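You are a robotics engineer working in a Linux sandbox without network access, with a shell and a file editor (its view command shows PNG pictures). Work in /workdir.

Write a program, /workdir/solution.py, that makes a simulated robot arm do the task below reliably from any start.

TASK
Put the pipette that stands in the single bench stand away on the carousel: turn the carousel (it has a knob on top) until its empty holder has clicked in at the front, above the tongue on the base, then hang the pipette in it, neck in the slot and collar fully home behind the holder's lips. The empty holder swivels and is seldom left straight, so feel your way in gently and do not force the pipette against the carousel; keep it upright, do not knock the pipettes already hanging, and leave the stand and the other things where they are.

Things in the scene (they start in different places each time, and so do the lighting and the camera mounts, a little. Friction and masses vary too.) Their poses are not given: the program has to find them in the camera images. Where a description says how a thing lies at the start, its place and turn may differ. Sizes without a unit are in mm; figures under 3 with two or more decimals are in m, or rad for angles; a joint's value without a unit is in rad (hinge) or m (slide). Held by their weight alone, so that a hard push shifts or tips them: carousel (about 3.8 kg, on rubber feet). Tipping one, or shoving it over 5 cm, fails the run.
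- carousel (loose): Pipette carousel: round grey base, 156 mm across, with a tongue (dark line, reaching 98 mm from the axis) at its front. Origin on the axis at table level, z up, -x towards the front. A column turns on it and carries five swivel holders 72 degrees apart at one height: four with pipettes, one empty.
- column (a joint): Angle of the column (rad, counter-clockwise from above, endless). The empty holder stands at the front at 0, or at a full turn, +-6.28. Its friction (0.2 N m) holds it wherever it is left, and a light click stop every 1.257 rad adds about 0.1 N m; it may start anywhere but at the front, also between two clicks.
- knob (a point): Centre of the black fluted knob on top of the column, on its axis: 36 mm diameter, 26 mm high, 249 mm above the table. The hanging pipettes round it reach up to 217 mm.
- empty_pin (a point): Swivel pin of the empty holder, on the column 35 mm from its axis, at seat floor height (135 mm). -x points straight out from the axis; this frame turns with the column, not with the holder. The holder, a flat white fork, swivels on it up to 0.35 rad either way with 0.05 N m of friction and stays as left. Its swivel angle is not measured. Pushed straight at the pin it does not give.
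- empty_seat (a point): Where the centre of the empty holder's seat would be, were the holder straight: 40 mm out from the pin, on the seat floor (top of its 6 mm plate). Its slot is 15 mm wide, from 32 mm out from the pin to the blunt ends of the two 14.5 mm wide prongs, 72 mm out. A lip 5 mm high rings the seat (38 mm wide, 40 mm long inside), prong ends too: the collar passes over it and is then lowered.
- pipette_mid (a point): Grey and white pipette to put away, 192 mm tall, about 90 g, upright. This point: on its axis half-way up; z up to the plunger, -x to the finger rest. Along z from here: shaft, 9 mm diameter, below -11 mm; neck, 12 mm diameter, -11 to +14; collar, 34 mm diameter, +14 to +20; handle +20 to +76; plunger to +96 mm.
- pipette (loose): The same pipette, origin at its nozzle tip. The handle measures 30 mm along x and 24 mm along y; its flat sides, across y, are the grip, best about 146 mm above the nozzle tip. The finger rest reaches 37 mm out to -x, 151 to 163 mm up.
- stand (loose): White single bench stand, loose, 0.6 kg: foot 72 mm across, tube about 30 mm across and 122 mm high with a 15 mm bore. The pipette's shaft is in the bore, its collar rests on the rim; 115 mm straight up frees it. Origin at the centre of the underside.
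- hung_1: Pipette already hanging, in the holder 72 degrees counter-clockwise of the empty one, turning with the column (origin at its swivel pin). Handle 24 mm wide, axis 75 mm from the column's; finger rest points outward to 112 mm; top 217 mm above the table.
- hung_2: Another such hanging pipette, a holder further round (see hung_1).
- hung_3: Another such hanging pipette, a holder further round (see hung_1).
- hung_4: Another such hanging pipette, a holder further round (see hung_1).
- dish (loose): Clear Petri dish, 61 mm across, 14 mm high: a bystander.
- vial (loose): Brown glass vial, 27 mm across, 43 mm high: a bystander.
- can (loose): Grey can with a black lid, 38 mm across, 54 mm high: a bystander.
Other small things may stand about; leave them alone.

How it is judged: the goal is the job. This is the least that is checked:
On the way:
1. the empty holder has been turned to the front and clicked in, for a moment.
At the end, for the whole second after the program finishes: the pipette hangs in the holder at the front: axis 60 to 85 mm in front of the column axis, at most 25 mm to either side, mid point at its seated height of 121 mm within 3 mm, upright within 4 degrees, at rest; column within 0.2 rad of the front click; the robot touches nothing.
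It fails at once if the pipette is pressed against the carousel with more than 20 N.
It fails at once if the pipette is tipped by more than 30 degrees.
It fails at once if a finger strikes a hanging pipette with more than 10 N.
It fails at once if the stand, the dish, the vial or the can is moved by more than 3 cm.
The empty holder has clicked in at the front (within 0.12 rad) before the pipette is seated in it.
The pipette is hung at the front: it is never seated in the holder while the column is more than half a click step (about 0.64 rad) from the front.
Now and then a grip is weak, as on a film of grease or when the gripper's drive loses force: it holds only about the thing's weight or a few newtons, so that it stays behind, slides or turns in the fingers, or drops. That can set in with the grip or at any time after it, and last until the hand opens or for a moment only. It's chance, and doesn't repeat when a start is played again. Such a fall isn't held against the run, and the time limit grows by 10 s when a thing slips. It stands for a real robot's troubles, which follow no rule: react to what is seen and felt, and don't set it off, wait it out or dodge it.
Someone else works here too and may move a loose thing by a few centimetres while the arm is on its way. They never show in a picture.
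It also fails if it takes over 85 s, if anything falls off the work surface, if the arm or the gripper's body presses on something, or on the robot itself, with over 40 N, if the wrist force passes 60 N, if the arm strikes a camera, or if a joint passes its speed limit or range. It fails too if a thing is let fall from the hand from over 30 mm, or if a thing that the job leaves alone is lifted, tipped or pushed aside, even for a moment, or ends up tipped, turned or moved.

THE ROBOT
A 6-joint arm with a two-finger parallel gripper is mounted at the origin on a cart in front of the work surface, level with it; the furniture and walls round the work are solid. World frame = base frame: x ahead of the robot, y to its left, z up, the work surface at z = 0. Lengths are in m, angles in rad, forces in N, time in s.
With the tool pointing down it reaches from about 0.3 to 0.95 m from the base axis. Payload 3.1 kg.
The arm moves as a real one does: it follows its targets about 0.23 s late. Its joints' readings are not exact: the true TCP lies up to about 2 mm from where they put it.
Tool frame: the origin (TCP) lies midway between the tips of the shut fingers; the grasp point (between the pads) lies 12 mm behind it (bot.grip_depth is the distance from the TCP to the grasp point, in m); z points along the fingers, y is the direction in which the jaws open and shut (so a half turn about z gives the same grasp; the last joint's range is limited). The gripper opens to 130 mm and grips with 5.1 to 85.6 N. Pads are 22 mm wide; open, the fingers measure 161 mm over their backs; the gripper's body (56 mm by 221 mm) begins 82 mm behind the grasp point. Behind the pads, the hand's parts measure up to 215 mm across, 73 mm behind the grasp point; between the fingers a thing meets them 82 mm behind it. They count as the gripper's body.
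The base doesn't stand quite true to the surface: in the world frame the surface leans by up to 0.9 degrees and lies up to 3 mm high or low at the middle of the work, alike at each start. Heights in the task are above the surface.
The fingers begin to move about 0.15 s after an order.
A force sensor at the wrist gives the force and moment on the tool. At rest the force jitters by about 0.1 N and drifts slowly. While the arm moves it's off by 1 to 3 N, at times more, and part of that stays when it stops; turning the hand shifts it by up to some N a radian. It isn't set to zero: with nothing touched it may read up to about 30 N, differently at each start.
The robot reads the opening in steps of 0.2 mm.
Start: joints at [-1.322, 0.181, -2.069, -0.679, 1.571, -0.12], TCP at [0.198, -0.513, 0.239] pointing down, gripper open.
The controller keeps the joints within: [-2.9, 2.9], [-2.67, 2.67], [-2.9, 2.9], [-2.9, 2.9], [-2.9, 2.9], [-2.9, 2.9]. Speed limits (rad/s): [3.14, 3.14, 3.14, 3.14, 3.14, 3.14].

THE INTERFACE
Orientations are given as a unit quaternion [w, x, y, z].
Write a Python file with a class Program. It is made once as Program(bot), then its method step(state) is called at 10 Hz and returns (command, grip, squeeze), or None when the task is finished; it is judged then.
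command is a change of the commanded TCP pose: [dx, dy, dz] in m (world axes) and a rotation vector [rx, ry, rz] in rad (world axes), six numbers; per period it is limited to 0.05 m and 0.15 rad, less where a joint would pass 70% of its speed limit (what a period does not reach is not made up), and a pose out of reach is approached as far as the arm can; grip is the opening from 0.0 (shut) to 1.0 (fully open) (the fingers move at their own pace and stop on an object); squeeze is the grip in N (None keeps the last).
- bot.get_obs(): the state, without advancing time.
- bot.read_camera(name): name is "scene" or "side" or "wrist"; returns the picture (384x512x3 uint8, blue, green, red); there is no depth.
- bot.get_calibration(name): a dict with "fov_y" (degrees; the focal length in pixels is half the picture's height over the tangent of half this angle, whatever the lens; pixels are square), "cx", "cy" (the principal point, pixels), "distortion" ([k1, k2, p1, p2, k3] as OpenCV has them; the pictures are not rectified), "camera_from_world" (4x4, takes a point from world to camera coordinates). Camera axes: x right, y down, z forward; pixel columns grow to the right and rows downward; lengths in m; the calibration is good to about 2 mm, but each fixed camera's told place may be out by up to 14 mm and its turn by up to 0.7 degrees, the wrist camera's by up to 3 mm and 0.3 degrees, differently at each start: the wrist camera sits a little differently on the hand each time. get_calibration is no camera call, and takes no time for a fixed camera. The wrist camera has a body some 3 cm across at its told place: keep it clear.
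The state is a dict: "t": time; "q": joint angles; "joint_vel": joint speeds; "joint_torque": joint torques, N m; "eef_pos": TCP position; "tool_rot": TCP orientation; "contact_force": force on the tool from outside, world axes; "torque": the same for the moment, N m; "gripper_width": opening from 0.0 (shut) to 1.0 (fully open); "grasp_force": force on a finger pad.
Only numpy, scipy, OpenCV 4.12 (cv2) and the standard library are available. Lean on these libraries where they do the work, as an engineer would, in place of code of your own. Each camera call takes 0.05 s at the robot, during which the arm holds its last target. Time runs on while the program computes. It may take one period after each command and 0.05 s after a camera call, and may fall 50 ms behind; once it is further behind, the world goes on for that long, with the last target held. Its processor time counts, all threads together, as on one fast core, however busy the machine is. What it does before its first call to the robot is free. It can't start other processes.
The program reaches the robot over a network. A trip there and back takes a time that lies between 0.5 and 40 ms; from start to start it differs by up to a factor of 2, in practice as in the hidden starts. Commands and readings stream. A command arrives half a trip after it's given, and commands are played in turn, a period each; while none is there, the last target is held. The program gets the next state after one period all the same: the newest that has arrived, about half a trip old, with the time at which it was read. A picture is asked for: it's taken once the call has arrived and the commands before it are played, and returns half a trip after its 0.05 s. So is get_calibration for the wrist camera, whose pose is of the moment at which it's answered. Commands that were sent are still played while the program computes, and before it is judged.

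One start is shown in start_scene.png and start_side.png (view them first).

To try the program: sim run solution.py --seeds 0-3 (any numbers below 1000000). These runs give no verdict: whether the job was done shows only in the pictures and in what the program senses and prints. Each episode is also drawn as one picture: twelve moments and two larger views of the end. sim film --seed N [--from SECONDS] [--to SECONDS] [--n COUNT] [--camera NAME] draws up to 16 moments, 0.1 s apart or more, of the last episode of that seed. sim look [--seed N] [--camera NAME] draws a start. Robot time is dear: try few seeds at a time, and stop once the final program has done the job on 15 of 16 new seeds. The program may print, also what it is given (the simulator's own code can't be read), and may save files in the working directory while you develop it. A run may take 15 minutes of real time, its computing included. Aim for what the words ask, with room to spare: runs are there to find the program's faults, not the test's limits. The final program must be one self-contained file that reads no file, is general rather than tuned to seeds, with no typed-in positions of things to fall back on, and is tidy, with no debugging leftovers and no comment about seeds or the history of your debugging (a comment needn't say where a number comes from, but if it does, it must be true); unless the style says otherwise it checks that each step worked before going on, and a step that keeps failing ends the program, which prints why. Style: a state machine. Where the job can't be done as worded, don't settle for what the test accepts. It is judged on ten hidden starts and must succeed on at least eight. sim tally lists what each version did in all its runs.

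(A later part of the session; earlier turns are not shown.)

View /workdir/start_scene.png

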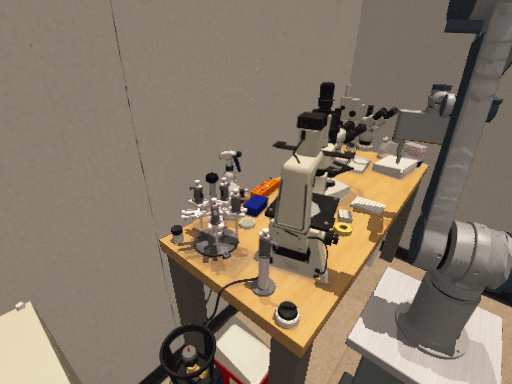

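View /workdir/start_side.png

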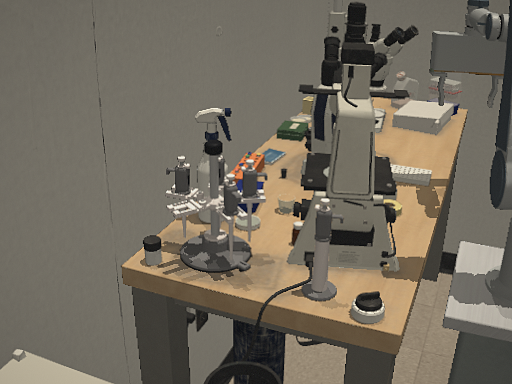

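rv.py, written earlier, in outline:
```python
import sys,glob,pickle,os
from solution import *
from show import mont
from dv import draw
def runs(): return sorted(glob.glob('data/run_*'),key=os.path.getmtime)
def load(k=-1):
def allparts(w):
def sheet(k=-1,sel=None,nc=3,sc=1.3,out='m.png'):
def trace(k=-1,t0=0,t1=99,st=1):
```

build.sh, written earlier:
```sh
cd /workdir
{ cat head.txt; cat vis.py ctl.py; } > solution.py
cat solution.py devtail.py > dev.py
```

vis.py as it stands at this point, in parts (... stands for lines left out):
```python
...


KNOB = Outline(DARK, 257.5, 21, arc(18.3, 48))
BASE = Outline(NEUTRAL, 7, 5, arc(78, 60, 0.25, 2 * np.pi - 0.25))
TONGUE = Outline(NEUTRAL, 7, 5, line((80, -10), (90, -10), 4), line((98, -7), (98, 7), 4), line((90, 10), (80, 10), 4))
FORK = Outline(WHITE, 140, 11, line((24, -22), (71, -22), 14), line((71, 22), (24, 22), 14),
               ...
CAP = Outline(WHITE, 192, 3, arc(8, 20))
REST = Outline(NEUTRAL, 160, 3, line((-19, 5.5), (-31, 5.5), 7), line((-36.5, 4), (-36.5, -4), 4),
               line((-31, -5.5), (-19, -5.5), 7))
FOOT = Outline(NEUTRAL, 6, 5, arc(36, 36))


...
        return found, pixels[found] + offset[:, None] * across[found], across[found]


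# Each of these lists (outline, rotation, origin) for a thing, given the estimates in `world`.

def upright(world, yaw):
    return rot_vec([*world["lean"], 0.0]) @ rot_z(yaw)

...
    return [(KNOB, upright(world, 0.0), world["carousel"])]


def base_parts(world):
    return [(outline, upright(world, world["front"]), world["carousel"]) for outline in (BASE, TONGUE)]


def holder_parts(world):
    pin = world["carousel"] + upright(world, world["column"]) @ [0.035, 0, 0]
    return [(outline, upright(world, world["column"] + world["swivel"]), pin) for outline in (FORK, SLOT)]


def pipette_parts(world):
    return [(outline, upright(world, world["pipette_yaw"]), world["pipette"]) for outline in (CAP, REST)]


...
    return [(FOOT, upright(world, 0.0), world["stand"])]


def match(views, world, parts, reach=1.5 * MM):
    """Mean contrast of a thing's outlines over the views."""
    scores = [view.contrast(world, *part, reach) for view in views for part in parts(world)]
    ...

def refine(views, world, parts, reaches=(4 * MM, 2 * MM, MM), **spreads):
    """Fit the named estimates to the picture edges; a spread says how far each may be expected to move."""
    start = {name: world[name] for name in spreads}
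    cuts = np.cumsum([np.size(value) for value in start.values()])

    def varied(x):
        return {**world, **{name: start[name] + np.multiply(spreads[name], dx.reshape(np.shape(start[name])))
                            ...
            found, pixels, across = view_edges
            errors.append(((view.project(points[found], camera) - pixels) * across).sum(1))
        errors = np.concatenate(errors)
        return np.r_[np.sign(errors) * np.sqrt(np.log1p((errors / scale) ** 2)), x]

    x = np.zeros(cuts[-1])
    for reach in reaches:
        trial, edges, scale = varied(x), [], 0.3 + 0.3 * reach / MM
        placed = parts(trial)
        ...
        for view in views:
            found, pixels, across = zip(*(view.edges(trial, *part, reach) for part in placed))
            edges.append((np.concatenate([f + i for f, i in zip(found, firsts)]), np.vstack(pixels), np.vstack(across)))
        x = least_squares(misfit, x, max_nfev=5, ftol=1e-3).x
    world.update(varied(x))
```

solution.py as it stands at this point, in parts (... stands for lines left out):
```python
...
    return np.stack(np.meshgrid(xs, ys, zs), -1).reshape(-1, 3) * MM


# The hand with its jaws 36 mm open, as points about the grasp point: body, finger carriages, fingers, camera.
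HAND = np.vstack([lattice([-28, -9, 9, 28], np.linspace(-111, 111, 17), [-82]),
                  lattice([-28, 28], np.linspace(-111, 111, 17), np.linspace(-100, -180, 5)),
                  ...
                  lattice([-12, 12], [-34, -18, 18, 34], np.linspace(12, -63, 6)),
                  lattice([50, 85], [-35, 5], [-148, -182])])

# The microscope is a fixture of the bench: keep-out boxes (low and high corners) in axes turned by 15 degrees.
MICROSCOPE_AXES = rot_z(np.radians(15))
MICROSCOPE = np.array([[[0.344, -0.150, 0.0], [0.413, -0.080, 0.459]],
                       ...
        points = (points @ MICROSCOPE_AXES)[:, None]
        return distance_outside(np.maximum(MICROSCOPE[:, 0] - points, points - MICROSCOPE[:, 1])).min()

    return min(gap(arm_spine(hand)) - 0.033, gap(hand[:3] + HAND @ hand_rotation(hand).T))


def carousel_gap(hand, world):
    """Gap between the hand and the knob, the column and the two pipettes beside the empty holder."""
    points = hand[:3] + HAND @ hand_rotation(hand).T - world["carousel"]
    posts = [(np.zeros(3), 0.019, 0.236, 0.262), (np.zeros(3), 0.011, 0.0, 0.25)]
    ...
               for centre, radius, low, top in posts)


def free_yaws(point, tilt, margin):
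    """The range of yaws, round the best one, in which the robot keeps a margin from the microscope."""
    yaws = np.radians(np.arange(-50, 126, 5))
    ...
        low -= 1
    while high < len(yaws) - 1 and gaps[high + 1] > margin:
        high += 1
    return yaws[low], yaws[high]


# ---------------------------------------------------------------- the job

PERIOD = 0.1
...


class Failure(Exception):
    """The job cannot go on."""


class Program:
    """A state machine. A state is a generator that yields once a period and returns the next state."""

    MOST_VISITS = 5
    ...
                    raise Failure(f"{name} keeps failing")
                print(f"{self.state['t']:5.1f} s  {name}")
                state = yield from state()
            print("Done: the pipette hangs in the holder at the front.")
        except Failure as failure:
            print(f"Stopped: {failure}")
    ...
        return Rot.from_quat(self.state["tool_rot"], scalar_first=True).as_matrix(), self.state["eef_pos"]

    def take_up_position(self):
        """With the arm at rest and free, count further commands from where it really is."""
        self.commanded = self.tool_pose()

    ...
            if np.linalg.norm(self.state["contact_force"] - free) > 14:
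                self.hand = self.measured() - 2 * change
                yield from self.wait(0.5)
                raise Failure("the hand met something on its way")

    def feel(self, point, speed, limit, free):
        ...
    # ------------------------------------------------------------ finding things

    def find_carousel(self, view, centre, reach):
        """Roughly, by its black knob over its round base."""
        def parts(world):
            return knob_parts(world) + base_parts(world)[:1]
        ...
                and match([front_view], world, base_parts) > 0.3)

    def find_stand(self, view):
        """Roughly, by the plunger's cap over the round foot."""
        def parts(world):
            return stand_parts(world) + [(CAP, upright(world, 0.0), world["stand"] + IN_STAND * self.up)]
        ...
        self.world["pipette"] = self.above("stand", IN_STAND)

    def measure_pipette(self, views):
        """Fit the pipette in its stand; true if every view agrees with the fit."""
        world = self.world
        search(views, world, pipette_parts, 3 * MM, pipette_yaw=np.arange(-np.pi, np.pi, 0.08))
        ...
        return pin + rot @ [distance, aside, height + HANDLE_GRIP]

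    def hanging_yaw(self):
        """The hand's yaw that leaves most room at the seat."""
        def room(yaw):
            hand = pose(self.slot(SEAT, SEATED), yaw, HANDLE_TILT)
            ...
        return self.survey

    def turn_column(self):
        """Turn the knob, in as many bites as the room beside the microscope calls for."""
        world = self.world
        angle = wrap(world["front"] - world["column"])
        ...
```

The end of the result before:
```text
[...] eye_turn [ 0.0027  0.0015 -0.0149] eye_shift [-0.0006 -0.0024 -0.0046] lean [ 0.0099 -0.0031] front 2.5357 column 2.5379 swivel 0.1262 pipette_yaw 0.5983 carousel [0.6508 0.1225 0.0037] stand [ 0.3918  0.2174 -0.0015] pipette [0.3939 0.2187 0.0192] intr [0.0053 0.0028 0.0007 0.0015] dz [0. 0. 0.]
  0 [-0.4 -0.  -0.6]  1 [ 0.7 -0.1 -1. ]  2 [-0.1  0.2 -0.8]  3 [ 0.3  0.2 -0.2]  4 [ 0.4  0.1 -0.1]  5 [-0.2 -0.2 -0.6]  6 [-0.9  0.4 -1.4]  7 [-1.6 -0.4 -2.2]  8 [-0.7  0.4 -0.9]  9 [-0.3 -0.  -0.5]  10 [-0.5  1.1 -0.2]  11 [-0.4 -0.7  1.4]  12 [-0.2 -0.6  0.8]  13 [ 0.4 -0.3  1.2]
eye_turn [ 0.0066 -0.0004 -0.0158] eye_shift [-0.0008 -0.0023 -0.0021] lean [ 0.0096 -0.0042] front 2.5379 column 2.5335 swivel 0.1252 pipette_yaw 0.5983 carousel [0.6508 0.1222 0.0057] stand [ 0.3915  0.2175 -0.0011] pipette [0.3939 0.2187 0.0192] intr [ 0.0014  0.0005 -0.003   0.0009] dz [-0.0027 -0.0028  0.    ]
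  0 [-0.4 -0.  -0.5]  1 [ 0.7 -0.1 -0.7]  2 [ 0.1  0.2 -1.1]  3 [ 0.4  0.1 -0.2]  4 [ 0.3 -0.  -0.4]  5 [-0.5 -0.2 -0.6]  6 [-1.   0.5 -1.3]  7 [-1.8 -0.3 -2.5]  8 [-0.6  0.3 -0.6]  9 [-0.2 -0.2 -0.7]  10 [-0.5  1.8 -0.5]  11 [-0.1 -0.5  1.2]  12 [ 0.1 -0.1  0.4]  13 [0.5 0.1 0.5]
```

```bash
cd /workdir; python3 - <<'E'
v=open('vis.py').read()
def rep(a,b):
    global v
    assert v.count(a)==1,(a,v.count(a)); v=v.replace(a,b)
rep('''FOOT = Outline''','''COLLAR = Outline(DARK, 116, 6, arc(17, 14, -1.3, 1.3))
# The black display and the lower edge of the white button above it, drawn on the handle's +x face.
DISPLAY = Outline(DARK, 15.5, 0, line((-3.5, 129.8), (3.5, 129.8), 6), line((4.5, 131), (4.5, 150), 6),
                  line((3.5, 151.2), (-3.5, 151.2), 6), line((-4.5, 150), (-4.5, 131), 6), line((3, 168), (-3, 168), 5))
X_FACE = np.array([[0.0, 0.0, 1.0], [1.0, 0.0, 0.0], [0.0, 1.0, 0.0]])
FOOT = Outline''')
rep('''def match(views''','''def handle_parts(rot, nozzle):
    """What shows of a pipette from the side opposite its finger rest."""
    return [(COLLAR, rot, nozzle), (DISPLAY, rot @ X_FACE, nozzle)]


def match(views''')
rep('''    start = {name: world[name] for name in spreads}
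    cuts = np.cumsum([np.size(value) for value in start.values()])
''','''    start = {name: world[name] * (name not in SMALL_ERRORS) for name in spreads}
    cuts = np.cumsum([np.size(value) for value in start.values()])
''')
rep('''    x = np.zeros(cuts[-1])
''','''    x = np.concatenate([np.ravel((world[name] - start[name]) / spreads[name]) for name in spreads])
''')
rep("np.r_[np.sign(errors)","np.r_[0.4 * np.sign(errors)")
rep('''def upright(world''','''def upright(world''')
rep('''# Each of these lists''','''# Errors of the camera's mount and the lean of the bench: expected to be zero, with these spreads.
SMALL_ERRORS = dict(eye_turn=np.array([0.003, 0.003, 0.01]), eye_shift=0.0015, lean=0.01)


# Each of these lists''')
rep("x = least_squares(misfit, x, max_nfev=5, ftol=1e-3).x","x += least_squares(lambda dx: misfit(x + dx), np.zeros_like(x), x_scale=2.0, max_nfev=6, ftol=1e-3).x")
open('vis.py','w').write(v)

c=open('ctl.py').read()
a=c.index('# The hand with its jaws 36');b=c.index('# The microscope is a fixture')
c=c[:a]+'''def hand_points(opening):
    """Points about the grasp point on the body, finger carriages, fingers and camera, for an opening in mm."""
    return np.vstack([lattice([-28, -9, 9, 28], np.linspace(-111, 111, 17), [-82]),
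                      lattice([-28, 28], np.linspace(-111, 111, 17), np.linspace(-100, -180, 5)),
                      lattice([-14, 14], np.outer([-1, 1], opening / 2 + np.linspace(0, 42, 4)), [-73]),
                      lattice([-12, 12], np.outer([-1, 1], [opening / 2, opening / 2 + 16]), np.linspace(12, -63, 6)),
                      lattice([50, 85], [-35, 5], [-148, -182])])


AJAR, WIDE = 0.036, 0.090  # openings for letting go and for reaching round a thing
HAND_AJAR, HAND_WIDE = hand_points(AJAR / MM), hand_points(WIDE / MM)

'''+c[b:]
c=c.replace("gap(hand[:3] + HAND @","gap(hand[:3] + HAND_WIDE @").replace("hand[:3] + HAND @","hand[:3] + HAND_AJAR @")
c=c[:c.index('# ---------------------------------------------------------------- the job')]
open('geo.py','w').write(c)
E
cat > ctl.py <<'E'
# ---------------------------------------------------------------- the job

PERIOD = 0.1
STROKE = 0.130  # widest opening of the jaws
MARGIN = 0.018  # kept from the microscope
OVER_MICROSCOPE = [(0.26, -0.38, 0.59, -0.4, 0.0), (0.45, 0.12, 0.59, 1.3, 0.0)]
WORK_MIDDLE, WORK_REACH = np.array([0.53, 0.13, 0.0]), (0.3, 0.17)  # the end of the bench, which is searched
OVERVIEW = aimed(WORK_MIDDLE + 0.13 * UP, 0.45, 1.75, 0.3)

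KNOB_GRIP, KNOB_TILT = 0.253, 0.38       # height above the bench; the tilts keep the wrist off the microscope
HANDLE_GRIP, HANDLE_TILT = 0.156, 0.61   # height above the nozzle
CAP_GRIP = 0.1965
FRONT_TOLERANCE = 0.05
IN_STAND, SEATED, CARRIED = 0.012, 0.025, 0.140  # heights of the nozzle
ENTERING = SEATED + 0.033                # so that the thin shaft, not the neck, goes through the slot
SLOT_END, SEAT, BEFORE_SLOT = 0.036, 0.0403, 0.088  # the pipette's axis, from the swivel pin
SHAFT_PLAY = 0.003                       # to either side in the slot
SIDE_TRIES = np.array([0.0, 3.5, -3.5, 7.0, -7.0]) * MM  # after meeting the end of a prong


class Failure(Exception):
    """The job cannot go on."""


class Program:
    """A state machine. A state is a generator that yields once a period and returns the next state."""

    MOST_VISITS = 5

    def __init__(self, bot):
        cv2.setNumThreads(1)
        self.bot = bot
        self.world = dict(eye_turn=np.zeros(3), eye_shift=np.zeros(3), lean=np.zeros(2),
                          front=0.0, column=0.0, swivel=0.0, pipette_yaw=0.0)
        self.survey_views = []    # taken since anything was last moved
        self.holder_views = []    # taken since the holder was last moved or touched
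        self.front_view = None    # a fresh view of both the carousel and the stand
        self.misses = 0
        self.opening, self.squeeze = STROKE, 20.0
        self.forces = deque(maxlen=4)
        self.hand = self.commanded = self.state = None
        self.machine = self.run()

    def step(self, state):
        self.state = state
        self.forces.append(state["contact_force"])
        if self.hand is None:
            self.take_up_position()
            self.hand = self.measured()
        try:
            next(self.machine)
        except StopIteration:
            return None
        return self.command(), self.opening / STROKE, self.squeeze

    def run(self):
        state, visits = self.cross_bench, Counter()
        try:
            while state:
                name = state.__name__
                visits[name] += 1
                if visits[name] > self.MOST_VISITS:
                    raise Failure(f"{name} has been tried {self.MOST_VISITS} times without getting further")
                self.say(name)
                state = yield from state()
            self.say("Done: the pipette hangs in the holder at the front.")
        except Failure as failure:
            self.say(f"Stopped: {failure}.")

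    def say(self, text):
        print(f"{self.state['t']:5.1f} s  {text}")

    # ------------------------------------------------------------ motion

    @property
    def up(self):
        return upright(self.world, 0.0)[:, 2]

    def above(self, name, height):
        return self.world[name] + height * self.up

    def shifted(self, shift):
        return self.hand + np.r_[shift, 0.0, 0.0]

    def tool_pose(self):
        return Rot.from_quat(self.state["tool_rot"], scalar_first=True).as_matrix(), self.state["eef_pos"]

    def take_up_position(self):
        """With the arm at rest and free, count further commands from where it really is."""
        self.commanded = self.tool_pose()

    def measured(self):
        rot, tcp = self.tool_pose()
        level = upright(self.world, 0.0).T @ rot
        return pose(tcp - self.bot.grip_depth * rot[:, 2], np.arctan2(level[0, 1], -level[1, 1]),
                    np.arctan2(-level[2, 0], -level[2, 2]))

    def command(self):
        rot = upright(self.world, 0.0) @ hand_rotation(self.hand)
        tcp = self.hand[:3] + self.bot.grip_depth * rot[:, 2]
        old_rot, old_tcp = self.commanded
        shift, turn = tcp - old_tcp, Rot.from_matrix(rot @ old_rot.T).as_rotvec()
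        share = 1 / max(1, np.linalg.norm(shift) / 0.05, np.linalg.norm(turn) / 0.15)
        self.commanded = rot_vec(share * turn) @ old_rot, old_tcp + share * shift
        return share * np.r_[shift, turn]

    def force(self):
        return np.mean(self.forces, axis=0)

    def width(self):
        return self.state["gripper_width"] * STROKE

    def wait(self, seconds):
        for _ in range(round(seconds / PERIOD)):
            yield

    def settle(self):
        yield from self.wait(0.4)
        for _ in range(6):
            if np.abs(self.state["joint_vel"]).max() < 0.008:
                break
            yield

    def steps(self, goal, speed, turn_rate, ramp):
        """Steps from the present pose to a goal, eased in and out over `ramp` periods."""
        change = np.subtract(goal, self.hand)
        count = max(np.linalg.norm(change[:3]) / speed, np.linalg.norm(change[3:]) / turn_rate) / PERIOD
        weights = np.convolve(np.ones(max(1, int(np.ceil(count)))), np.ones(ramp))
        return weights[:, None] / weights.sum() * change

    def move(self, goal, speed=0.3, turn_rate=1.3, ramp=3):
        """Move where nothing should be in the way."""
        free = self.force()
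        for change in self.steps(goal, speed, turn_rate, ramp):
            self.hand = self.hand + change
            yield
            if np.linalg.norm(self.state["contact_force"] - free) > 16:
                self.hand = self.measured() - 2 * change
                yield from self.wait(0.5)
                raise Failure("the hand met something on its way")

    def feel(self, point, speed, limit=1.6):
        """Move slowly. On meeting more than `limit` newtons give way and return where that was, else None."""
        start, free = self.hand[:3], self.force()
        way = (point - start) / np.linalg.norm(point - start)
        for change in [*self.steps(pose(point, *self.hand[3:]), speed, 1.0, 2), *np.zeros((3, 5))]:
            self.hand = self.hand + change
            yield
            extra = self.state["contact_force"] - free
            if -extra @ way > limit or np.linalg.norm(extra) > 3 * limit:
                stop = start + (self.measured()[:3] - start) @ way * way
                self.hand = pose(stop - 1.5 * MM * way, *self.hand[3:])
                yield
                return stop
        return None

    def twist(self, angle, free):
        """Turn the hand about the upright, yielding to force so as not to rock the carousel."""
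        for change in [*self.steps(self.hand + [0, 0, 0, angle, 0], 1.0, 0.95, 4), *np.zeros((4, 5))]:
            extra = self.state["contact_force"] - free
            if np.linalg.norm(extra) > 25:
                return
            change[:3] = np.clip(0.06 * MM * (extra - np.clip(extra, -3.0, 3.0)), -0.6 * MM, 0.6 * MM)
            self.hand = self.hand + change
            yield

    def grip(self, squeeze, narrowest, widest):
        """Shut the jaws; true if they stop on something of the expected width."""
        self.opening, self.squeeze = 0.0, squeeze
        yield from self.wait(0.3)
        for _ in range(10):
            before = self.width()
            yield
            if abs(self.width() - before) < 0.3 * MM:
                break
        return narrowest < self.width() < widest

    def let_go(self, opening):
        self.opening = opening
        for _ in range(10):
            yield
            if self.width() > opening - 3 * MM:
                break

    # ------------------------------------------------------------ finding things

    def picture(self):
        return View(self.bot.read_camera("wrist"), self.bot.get_calibration("wrist"), self.bot.get_obs())

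    def look(self, hand=None, **pace):
        if hand is not None:
            yield from self.move(hand, **pace)
        yield from self.settle()
        return self.picture()

    def find_carousel(self, view):
        """Roughly, by its black knob over its round base."""
        search([view], self.world, axis_parts, 5 * MM, carousel=places(WORK_MIDDLE, WORK_REACH, 5 * MM))
        refine([view], self.world, axis_parts, (8 * MM, 4 * MM), carousel=[0.01, 0.01, 0.001])

    def find_stand(self, view):
        """Roughly, by the plunger's cap over the round foot."""
        def parts(world):
            return stand_parts(world) + [(CAP, upright(world, 0.0), world["stand"] + IN_STAND * self.up)]

        middle = WORK_MIDDLE + self.world["carousel"][2] * UP
        search([view], self.world, parts, 4 * MM, stand=places(middle, WORK_REACH, 5 * MM))
        refine([view], self.world, parts, (6 * MM, 3 * MM), stand=[0.01, 0.01, 0.001])
        self.world["pipette"] = self.above("stand", IN_STAND)

    def calibrate(self):
        """Views of the same things from several sides give the camera's mount and the bench's lean."""
        refine(self.survey_views, self.world, lambda w: axis_parts(w) + stand_parts(w), (6 * MM, 3 * MM, 1.5 * MM),
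               carousel=0.005, stand=0.005, **SMALL_ERRORS)

    def measure_carousel(self, top_views, front_view):
        """Fit axis, tongue, column and swivel; true if the views agree with the fit."""
        world, views, turn = self.world, [*top_views, front_view], np.arange(0, 2 * np.pi, 0.04)
        search(views, world, holder_parts, 3 * MM, column=turn, swivel=np.arange(-0.36, 0.37, 0.06))
        search([front_view], world, tongue_parts, 4 * MM, front=turn)
        refine(views, world, carousel_parts, carousel=[0.002, 0.002, 0.001], front=0.1, column=0.1, swivel=0.1)
        return (all(match([view], world, knob_parts) > 0.45 for view in top_views)
                and match(top_views, world, holder_parts) > 0.35
                and match([front_view], world, base_parts) > 0.3)

    def measure_pipette(self, views):
        """Fit the pipette in its stand; true if every view agrees with the fit."""
        world = self.world
        search(views, world, pipette_parts, 3 * MM, pipette_yaw=np.arange(-np.pi, np.pi, 0.08))
        refine(views, world, lambda w: pipette_parts(w) + stand_parts(w),
               pipette=[0.003, 0.003, 0.0007], stand=[0.003, 0.003, 0.0007], pipette_yaw=0.1)
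        return all(match([view], world, parts) > 0.3 for view in views for parts in (pipette_parts, stand_parts))

    def displacement(self, view, parts, name):
        """How far from its estimate a thing shows in one view."""
        trial = dict(self.world)
        search([view], trial, parts, 3 * MM, **{name: places(trial[name], 0.06, 3 * MM)})
        refine([view], trial, parts, **{name: [0.004, 0.004, 1e-6]})
        return trial[name] - self.world[name]

    def carousel_moved(self, view):
        """Check the carousel in a view taken with the pipette in hand, and follow it if it has been moved."""
        world = self.world
        shift = self.displacement(view, carousel_parts, "carousel")
        if np.linalg.norm(shift) < 5 * MM:
            return False
        self.say(f"  the carousel has moved by {np.linalg.norm(shift) / MM:.0f} mm")
        front = world["front"]
        world["carousel"] = world["carousel"] + shift
        search([view], world, tongue_parts, 3 * MM, front=front + np.arange(-0.4, 0.41, 0.02))
        refine([view], world, base_parts, carousel=[0.002, 0.002, 1e-6], front=0.05)
        world["column"] += world["front"] - front
        self.holder_views = []
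        return True

    def measure_holder(self, view):
        """Add a view to those of the holder, and fit it again."""
        world = self.world
        self.holder_views.append(view)
        search(self.holder_views, world, holder_parts, 2 * MM, swivel=np.arange(-0.4, 0.41, 0.02))
        refine(self.holder_views, world, carousel_parts, (3 * MM, 1.5 * MM, MM),
               carousel=[0.002, 0.002, 0.0003], front=0.02, column=0.01, swivel=0.05)
        return match([view], world, holder_parts, 2 * MM) > 0.2

    def held_parts(self, view):
        """The pipette in the hand: `held` is where it was taken, `slide` and `pitch` how it has slipped since."""
        def parts(world):
            hand_rot, tcp = view.hand
            about_y = X_FACE.T @ rot_z(world["pitch"] - HANDLE_TILT) @ X_FACE
            rot = hand_rot @ np.diag([1.0, -1.0, -1.0]) @ about_y
            below = np.multiply.outer(HANDLE_GRIP + world["slide"], UP) - world["held"]
            return handle_parts(rot, tcp - self.bot.grip_depth * hand_rot[:, 2] - (rot @ below[..., None])[..., 0])
        return parts

    def measure_slip(self, view):
        """Update slide and pitch; true if the handle is still between the pads."""
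        world, parts = self.world, self.held_parts(view)
        search([view], world, parts, 1.5 * MM, slide=np.arange(-0.015, 0.035, MM), pitch=np.arange(-0.3, 0.31, 0.03))
        refine([view], world, parts, (2 * MM, MM), slide=0.005, pitch=0.03)
        return self.width() > 0.020 and match([view], world, parts) > 0.3

    def check_hold(self, view):
        """Away from the stand a slip is allowed for in the hand's pose, and the grip is tightened."""
        world = self.world
        slide, pitch = world["slide"], world["pitch"]
        if not self.measure_slip(view):
            raise Failure("the pipette has slipped out of the fingers")
        if abs(world["slide"] - slide) > 1.5 * MM or abs(world["pitch"] - pitch) > 0.03:
            self.say(f"  the pipette has slid {world['slide'] / MM:.1f} mm and turned {world['pitch']:.2f} rad")
            self.squeeze = 60.0
            return False
        return True

    # ------------------------------------------------------------ the slot

    def at_slot(self, distance, height, aside=0.0, yaw=None):
        """The pose that holds the pipette upright at a distance from the pin along the slot, the nozzle at a height."""
        _, rot, pin = holder_parts(self.world)[0]
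        return pose(pin + rot @ [distance, aside, height + HANDLE_GRIP + self.world["slide"]],
                    self.hand[3] if yaw is None else yaw, HANDLE_TILT - self.world["pitch"])

    def in_slot(self, point):
        """Distance, height and side offset of the pipette for a grasp point: the inverse of at_slot."""
        _, rot, pin = holder_parts(self.world)[0]
        distance, aside, height = (point - pin) @ rot
        return distance, height - HANDLE_GRIP - self.world["slide"], aside

    def hanging_yaw(self):
        """The hand's yaw that leaves most room at the seat."""
        def room(yaw):
            hand = self.at_slot(SEAT, SEATED, yaw=yaw)
            return min(microscope_gap(hand), 1.5 * carousel_gap(hand, self.world))

        yaw = max(np.radians(np.arange(60, 111, 2.5)), key=room)
        if room(yaw) < 3 * MM:
            raise Failure("there is no room for the hand between the carousel and the microscope")
        return yaw

    # ------------------------------------------------------------ states: turning the carousel

    def cross_bench(self):
        for waypoint in OVER_MICROSCOPE:
            yield from self.move(waypoint, speed=0.47)
        return self.survey

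    def survey(self):
        world = self.world
        self.opening = STROKE
        front_view = yield from self.look(OVERVIEW, ramp=4)
        self.take_up_position()
        self.find_carousel(front_view)
        self.find_stand(front_view)
        top_views = []
        for yaw, tilt in ((1.4, 0.0), (-0.1, 0.15)):
            top_views.append((yield from self.look(aimed(self.above("carousel", 0.16), 0.34, yaw, tilt))))
        search(top_views, world, knob_parts, 4 * MM, carousel=places(world["carousel"], 0.05, 3 * MM))
        self.survey_views = [front_view, *top_views]
        self.calibrate()
        return self.turn_column if self.measure_carousel(top_views, front_view) else self.survey

    def turn_column(self):
        """Turn the knob, in as many bites as the room beside the microscope calls for."""
        world = self.world
        angle = wrap(world["front"] - world["column"])
        low, high = free_yaws(self.above("carousel", KNOB_GRIP), KNOB_TILT)
        bites = int(np.ceil(abs(angle) / (high - low)))
        first = (low + high - angle / bites) / 2
        after = self.check_column
        self.opening = 0.11
        yield from self.move(pose(self.above("carousel", KNOB_GRIP + 0.05), first, KNOB_TILT))
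        for _ in range(bites):
            view = yield from self.look(pose(self.above("carousel", KNOB_GRIP), first, KNOB_TILT), speed=0.12)
            shift = self.displacement(view, knob_parts, "carousel")
            if np.linalg.norm(shift) > 5 * MM:
                self.say("  the carousel has moved")
                after = self.survey
                break
            self.survey_views.append(view)
            self.hand = self.shifted(shift)
            free = self.force()
            if (yield from self.grip(35.0, 0.030, 0.042)):
                yield from self.twist(angle / bites, free)
            yield from self.let_go(0.065)
        self.opening = STROKE
        yield from self.move(self.shifted(0.05 * UP))
        return after

    def check_column(self):
        world = self.world
        top_view = yield from self.look(aimed(self.above("carousel", 0.16) + 0.05 * heading(world["front"]), 0.32, 1.3, 0.0))
        between = (self.above("carousel", 0.13) + self.above("stand", 0.13)) / 2
        self.front_view = yield from self.look(aimed(between, 0.38, 1.6, 0.25))
        self.holder_views = [top_view, self.front_view]
        self.survey_views += self.holder_views
        if np.linalg.norm(self.displacement(top_view, knob_parts, "carousel")) > 5 * MM:
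            return self.survey
        self.calibrate()
        if not self.measure_carousel([top_view], self.front_view):
            return self.survey
        error = wrap(world["column"] - world["front"])
        self.say(f"  the empty holder is {error:+.3f} rad from the front")
        return self.turn_column if abs(error) > FRONT_TOLERANCE else self.inspect_pipette

    # ------------------------------------------------------------ states: taking the pipette

    def inspect_pipette(self):
        self.opening = STROKE
        view = self.front_view or (yield from self.look(OVERVIEW))
        self.front_view = None
        self.find_stand(view)
        close_view = yield from self.look(pose(self.above("pipette", 0.25), 1.1, 0.0))
        return self.next_for_pipette() if self.measure_pipette([view, close_view]) else self.inspect_pipette

    def next_for_pipette(self):
        low, high = free_yaws(self.above("pipette", HANDLE_GRIP), HANDLE_TILT)
        return self.grasp_pipette if low <= self.world["pipette_yaw"] <= high else self.swing_pipette

    def swing_pipette(self):
        """Turn the pipette in its stand by its cap, until its flat sides can be taken clear of the microscope."""
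        world = self.world
        cap = self.above("pipette", CAP_GRIP)
        low, high = free_yaws(cap, 0.0)
        wanted = max(free_yaws(self.above("pipette", HANDLE_GRIP), HANDLE_TILT)[0] + 0.2, 0.7)
        angle = np.clip(wrap(wanted - world["pipette_yaw"]), low - high, high - low)
        first = (low + high - angle) / 2
        self.opening = WIDE
        yield from self.move(pose(cap + 0.025 * self.up, first, 0.0))
        view = yield from self.look(pose(cap, first, 0.0), speed=0.1)
        in_place = np.linalg.norm(self.displacement(view, pipette_parts, "pipette")) < 4 * MM
        if in_place and (yield from self.grip(6.0, 0.012, 0.020)):
            yield from self.move(pose(cap, first + angle, 0.0), turn_rate=1.1)
            yield from self.wait(0.3)
        yield from self.let_go(AJAR)
        self.opening = WIDE
        view = yield from self.look(self.shifted(0.04 * self.up))
        return self.next_for_pipette() if in_place and self.measure_pipette([view]) else self.inspect_pipette

    def grasp_pipette(self):
        world = self.world
        grasp = pose(self.above("pipette", HANDLE_GRIP), world["pipette_yaw"], HANDLE_TILT)
        self.opening = WIDE
        yield from self.move(backed_off(grasp, 0.04) + pose(0.025 * UP, 0.0, 0.0))
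        view = yield from self.look(grasp, speed=0.12)

        def parts(trial):
            return handle_parts(upright(trial, trial["pipette_yaw"]), trial["pipette"]) + stand_parts(trial)

        shift = self.displacement(view, parts, "pipette")
        if np.linalg.norm(shift) < 6 * MM and match([view], world, stand_parts, 3 * MM) > 0.25:
            across = heading(world["pipette_yaw"] + np.pi / 2)
            self.hand = self.shifted(shift @ across * across)
            if (yield from self.grip(25.0, 0.022, 0.027)):
                view = self.picture()
                world.update(held=np.zeros(3), slide=0.0, pitch=0.0)
                refine([view], world, self.held_parts(view), held=[0.003, 0.002, 0.003])
                return self.lift_pipette
        yield from self.back_away()
        return self.inspect_pipette

    def back_away(self):
        if self.width() < AJAR:
            yield from self.let_go(AJAR)
        yield from self.move(backed_off(self.hand, 0.07), speed=0.15)
        self.opening = STROKE

    def lift_pipette(self):
        """Lift in stages. While the shaft is still in the bore, a poor grip is given up and taken again."""
        world, start = self.world, self.hand
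        for lift in (0.014, 0.09):
            view = yield from self.look(start + pose(lift * self.up, 0.0, 0.0), speed=0.12)
            held = self.measure_slip(view)
            if not held or abs(world["slide"]) > 2 * MM or self.state["grasp_force"] < self.squeeze / 2:
                self.say("  the grip is weak: setting the pipette down")
                if self.width() > 3 * MM:
                    drop = world["slide"] if held else 0.03
                    yield from self.move(start + pose(min(lift, drop + 0.004) * self.up, 0.0, 0.0), speed=0.08)
                    yield from self.settle()
                yield from self.back_away()
                return self.inspect_pipette
        yield from self.move(start + pose((CARRIED - IN_STAND) * self.up, 0.0, 0.0), speed=0.12)
        return self.carry

    # ------------------------------------------------------------ states: hanging it

    def carry(self):
        view = yield from self.look(self.at_slot(BEFORE_SLOT + 0.035, CARRIED, yaw=self.hanging_yaw()), speed=0.2, ramp=4)
        self.check_hold(view)
        self.carousel_moved(view)
        self.measure_holder(view)
        return self.line_up

    def line_up(self):
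        aside = SIDE_TRIES[self.misses]
        view = yield from self.look(self.at_slot(BEFORE_SLOT, ENTERING, aside, self.hanging_yaw()), speed=0.12)
        steady = self.check_hold(view)
        moved = self.carousel_moved(view)
        if not self.measure_holder(view) or moved or not steady:
            return self.line_up
        yield from self.move(self.at_slot(BEFORE_SLOT, ENTERING, aside), ramp=1)
        return self.enter_slot

    def enter_slot(self):
        """Feel along the slot until the shaft meets its end, and step back to the middle of the seat."""
        stop = yield from self.feel(self.at_slot(SLOT_END - 0.005, ENTERING, SIDE_TRIES[self.misses])[:3], 0.018)
        distance, _, aside = self.in_slot(self.hand[:3] if stop is None else stop)
        self.say(f"  stopped {distance / MM:.1f} mm from the pin")
        if stop is None or distance > SLOT_END + 0.005:
            view = yield from self.look()
            if self.check_hold(view) & (not self.carousel_moved(view)):
                self.misses += 1
            return self.withdraw
        yield from self.move(self.at_slot(distance + SEAT - SLOT_END, ENTERING, aside), speed=0.03, ramp=1)
        return self.lower_pipette

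    def lower_pipette(self):
        """Lower until the collar rests; let go only if that is on the seat floor of a carousel still in its place."""
        view = yield from self.look()
        if not self.check_hold(view) or self.carousel_moved(view):
            return self.withdraw
        distance, _, aside = self.in_slot(self.hand[:3])
        stop = yield from self.feel(self.at_slot(distance, SEATED - 0.005, aside)[:3], 0.009)
        view = yield from self.look()
        steady = self.check_hold(view)
        if self.carousel_moved(view):
            return self.withdraw
        height = self.in_slot(self.measured()[:3] if stop is None or not steady else stop)[1] - SEATED
        self.say(f"  stopped {height / MM:+.1f} mm above the seat")
        if abs(height) < 2.8 * MM and abs(self.world["pitch"] + self.hand[4] - HANDLE_TILT) < 0.06:
            return self.release
        return self.centre_in_slot if height > 0.015 else self.withdraw

    def centre_in_slot(self):
        """The neck has met the slot's edge. Nudge the holder towards straight; the shaft's play then gives the middle."""
        distance, _, aside = self.in_slot(self.hand[:3])
        play = -np.copysign(SHAFT_PLAY, self.world["swivel"])
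        for offset in (0.0, 2 * play, play):
            yield from self.move(self.at_slot(distance, ENTERING, aside + offset), speed=0.015, ramp=1)
            yield from self.wait(0.4)
        self.world["swivel"] += play / distance
        return self.lower_pipette

    def withdraw(self):
        """Up and out of the holder, to try again."""
        self.holder_views = []
        distance, height, aside = self.in_slot(self.hand[:3])
        if height < ENTERING - 2 * MM:
            yield from self.move(self.at_slot(distance, ENTERING, aside), speed=0.06)
        yield from self.move(self.at_slot(max(distance, BEFORE_SLOT), ENTERING, aside), speed=0.06)
        return self.line_up

    def release(self):
        """Let go, and see from two sides that the pipette stands on the seat."""
        world = self.world
        distance, _, aside = self.in_slot(self.hand[:3])
        seat = self.at_slot(distance, SEATED, aside)[:3] - (HANDLE_GRIP + world["slide"]) * self.up
        world.update(pipette=seat, pipette_yaw=self.hand[3])
        yield from self.back_away()
        views = [(yield from self.look())]
        views.append((yield from self.look(aimed(self.above("pipette", 0.19), 0.27, 1.4, 0.0))))
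        refine(views, world, pipette_parts, pipette=0.003, pipette_yaw=0.1)
        off = world["pipette"] - seat
        self.say(f"  the plunger is {np.hypot(*off[:2]) / MM:.1f} mm beside and {off[2] / MM:+.1f} mm above its place")
        if match(views, world, pipette_parts) < 0.15 or np.linalg.norm(off) > 6 * MM:
            raise Failure("the pipette does not stand upright on the seat")
        return None
E
python3 - <<'E'
v=open('/workdir/vis.py').read()
a=v.index('def base_parts');b=v.index('def holder_parts')
v=v[:a]+'''def axis_parts(world):
    return knob_parts(world) + [(BASE, upright(world, 0.0), world["carousel"])]


def tongue_parts(world):
    return [(TONGUE, upright(world, world["front"]), world["carousel"])]


def base_parts(world):
    return axis_parts(world)[1:] + tongue_parts(world)


'''+v[b:]
v=v.replace("arc(78, 60, 0.25, 2 * np.pi - 0.25)","arc(78, 60)")
open('/workdir/vis.py','w').write(v)
g=open('/workdir/geo.py').read()
g=g.replace("def free_yaws(point, tilt, margin):","def free_yaws(point, tilt):").replace("> margin","> MARGIN").replace("    return yaws[low], yaws[high]","    if low == high:\n        raise Failure(\"there is no room for the hand beside the microscope\")\n    return yaws[low], yaws[high]")
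open('/workdir/geo.py','w').write(g)
E
sed -i 's/cat vis.py ctl.py/cat vis.py geo.py ctl.py/' build.sh; sh build.sh; sim run dev.py --seeds 2; python3 -c "
from rv import *
sheet(nc=4,sc=1);print(gaps())"
```

View /workdir/m.png

```text
seed 2: ran (67.7 s, 1.59 s of it while the program computed)
  peaks (forces smoothed over 0.04 s; joint_speed as a share of its limit): {'wrist_N': 9.05, 'joint_speed': 0.43}; upsets: ['carousel was moved 19 mm at 48.8 s']
  printed:
      0.0 s  cross_bench
    /workdir/data/run_225392813.pkl
      2.6 s  survey
      8.9 s  turn_column
     20.9 s  check_column
     24.5 s    the empty holder is +0.003 rad from the front
     24.5 s  inspect_pipette
     26.5 s  swing_pipette
     31.8 s  grasp_pipette
     35.3 s  lift_pipette
     38.7 s  carry
     40.4 s  line_up
     42.6 s  enter_slot
     45.9 s    stopped 36.9 mm from the pin
     46.0 s  lower_pipette
     50.9 s    the carousel has moved by 19 mm
     50.9 s  withdraw
     52.5 s  line_up
     53.7 s  enter_slot
     57.0 s    stopped 37.0 mm from the pin
     57.1 s  lower_pipette
     62.5 s    stopped -0.7 mm above the seat
     62.5 s  release
     66.2 s    the plunger is 1.1 mm beside and +0.1 mm above its place
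     66.2 s  Done: the pipette hangs in the holder at the front.
    eye_turn [ 0.0035 -0.0019 -0.0122] eye_shift [-0.0001 -0.0023 -0.0016] lean [ 0.01   -0.0037] front 2.533 column 2.5362 swivel 0.176 pipette_yaw 1.6066 carousel [0.6685 0.1125 0.0033] stand [0.3942 0.2177 0.0026] pipette [0.6026 0.1484 0.0285] held [-0.0009 -0.0001  0.0029] slide 0.0001 pitch -0.0134
seed 2 drawn, picture: /workdir/pics/film_12_2.png
1 run
{'cross_bench': 122, 'survey': 83, 'turn_column': 66, 'check_column': 58, 'inspect_pipette': 62, 'swing_pipette': 41, 'grasp_pipette': 28, 'lift_pipette': 27, 'carry': 37, 'line_up': 64, 'enter_slot': 63, 'lower_pipette': 43, 'withdraw': 50, 'release': 42, '': 64}
```

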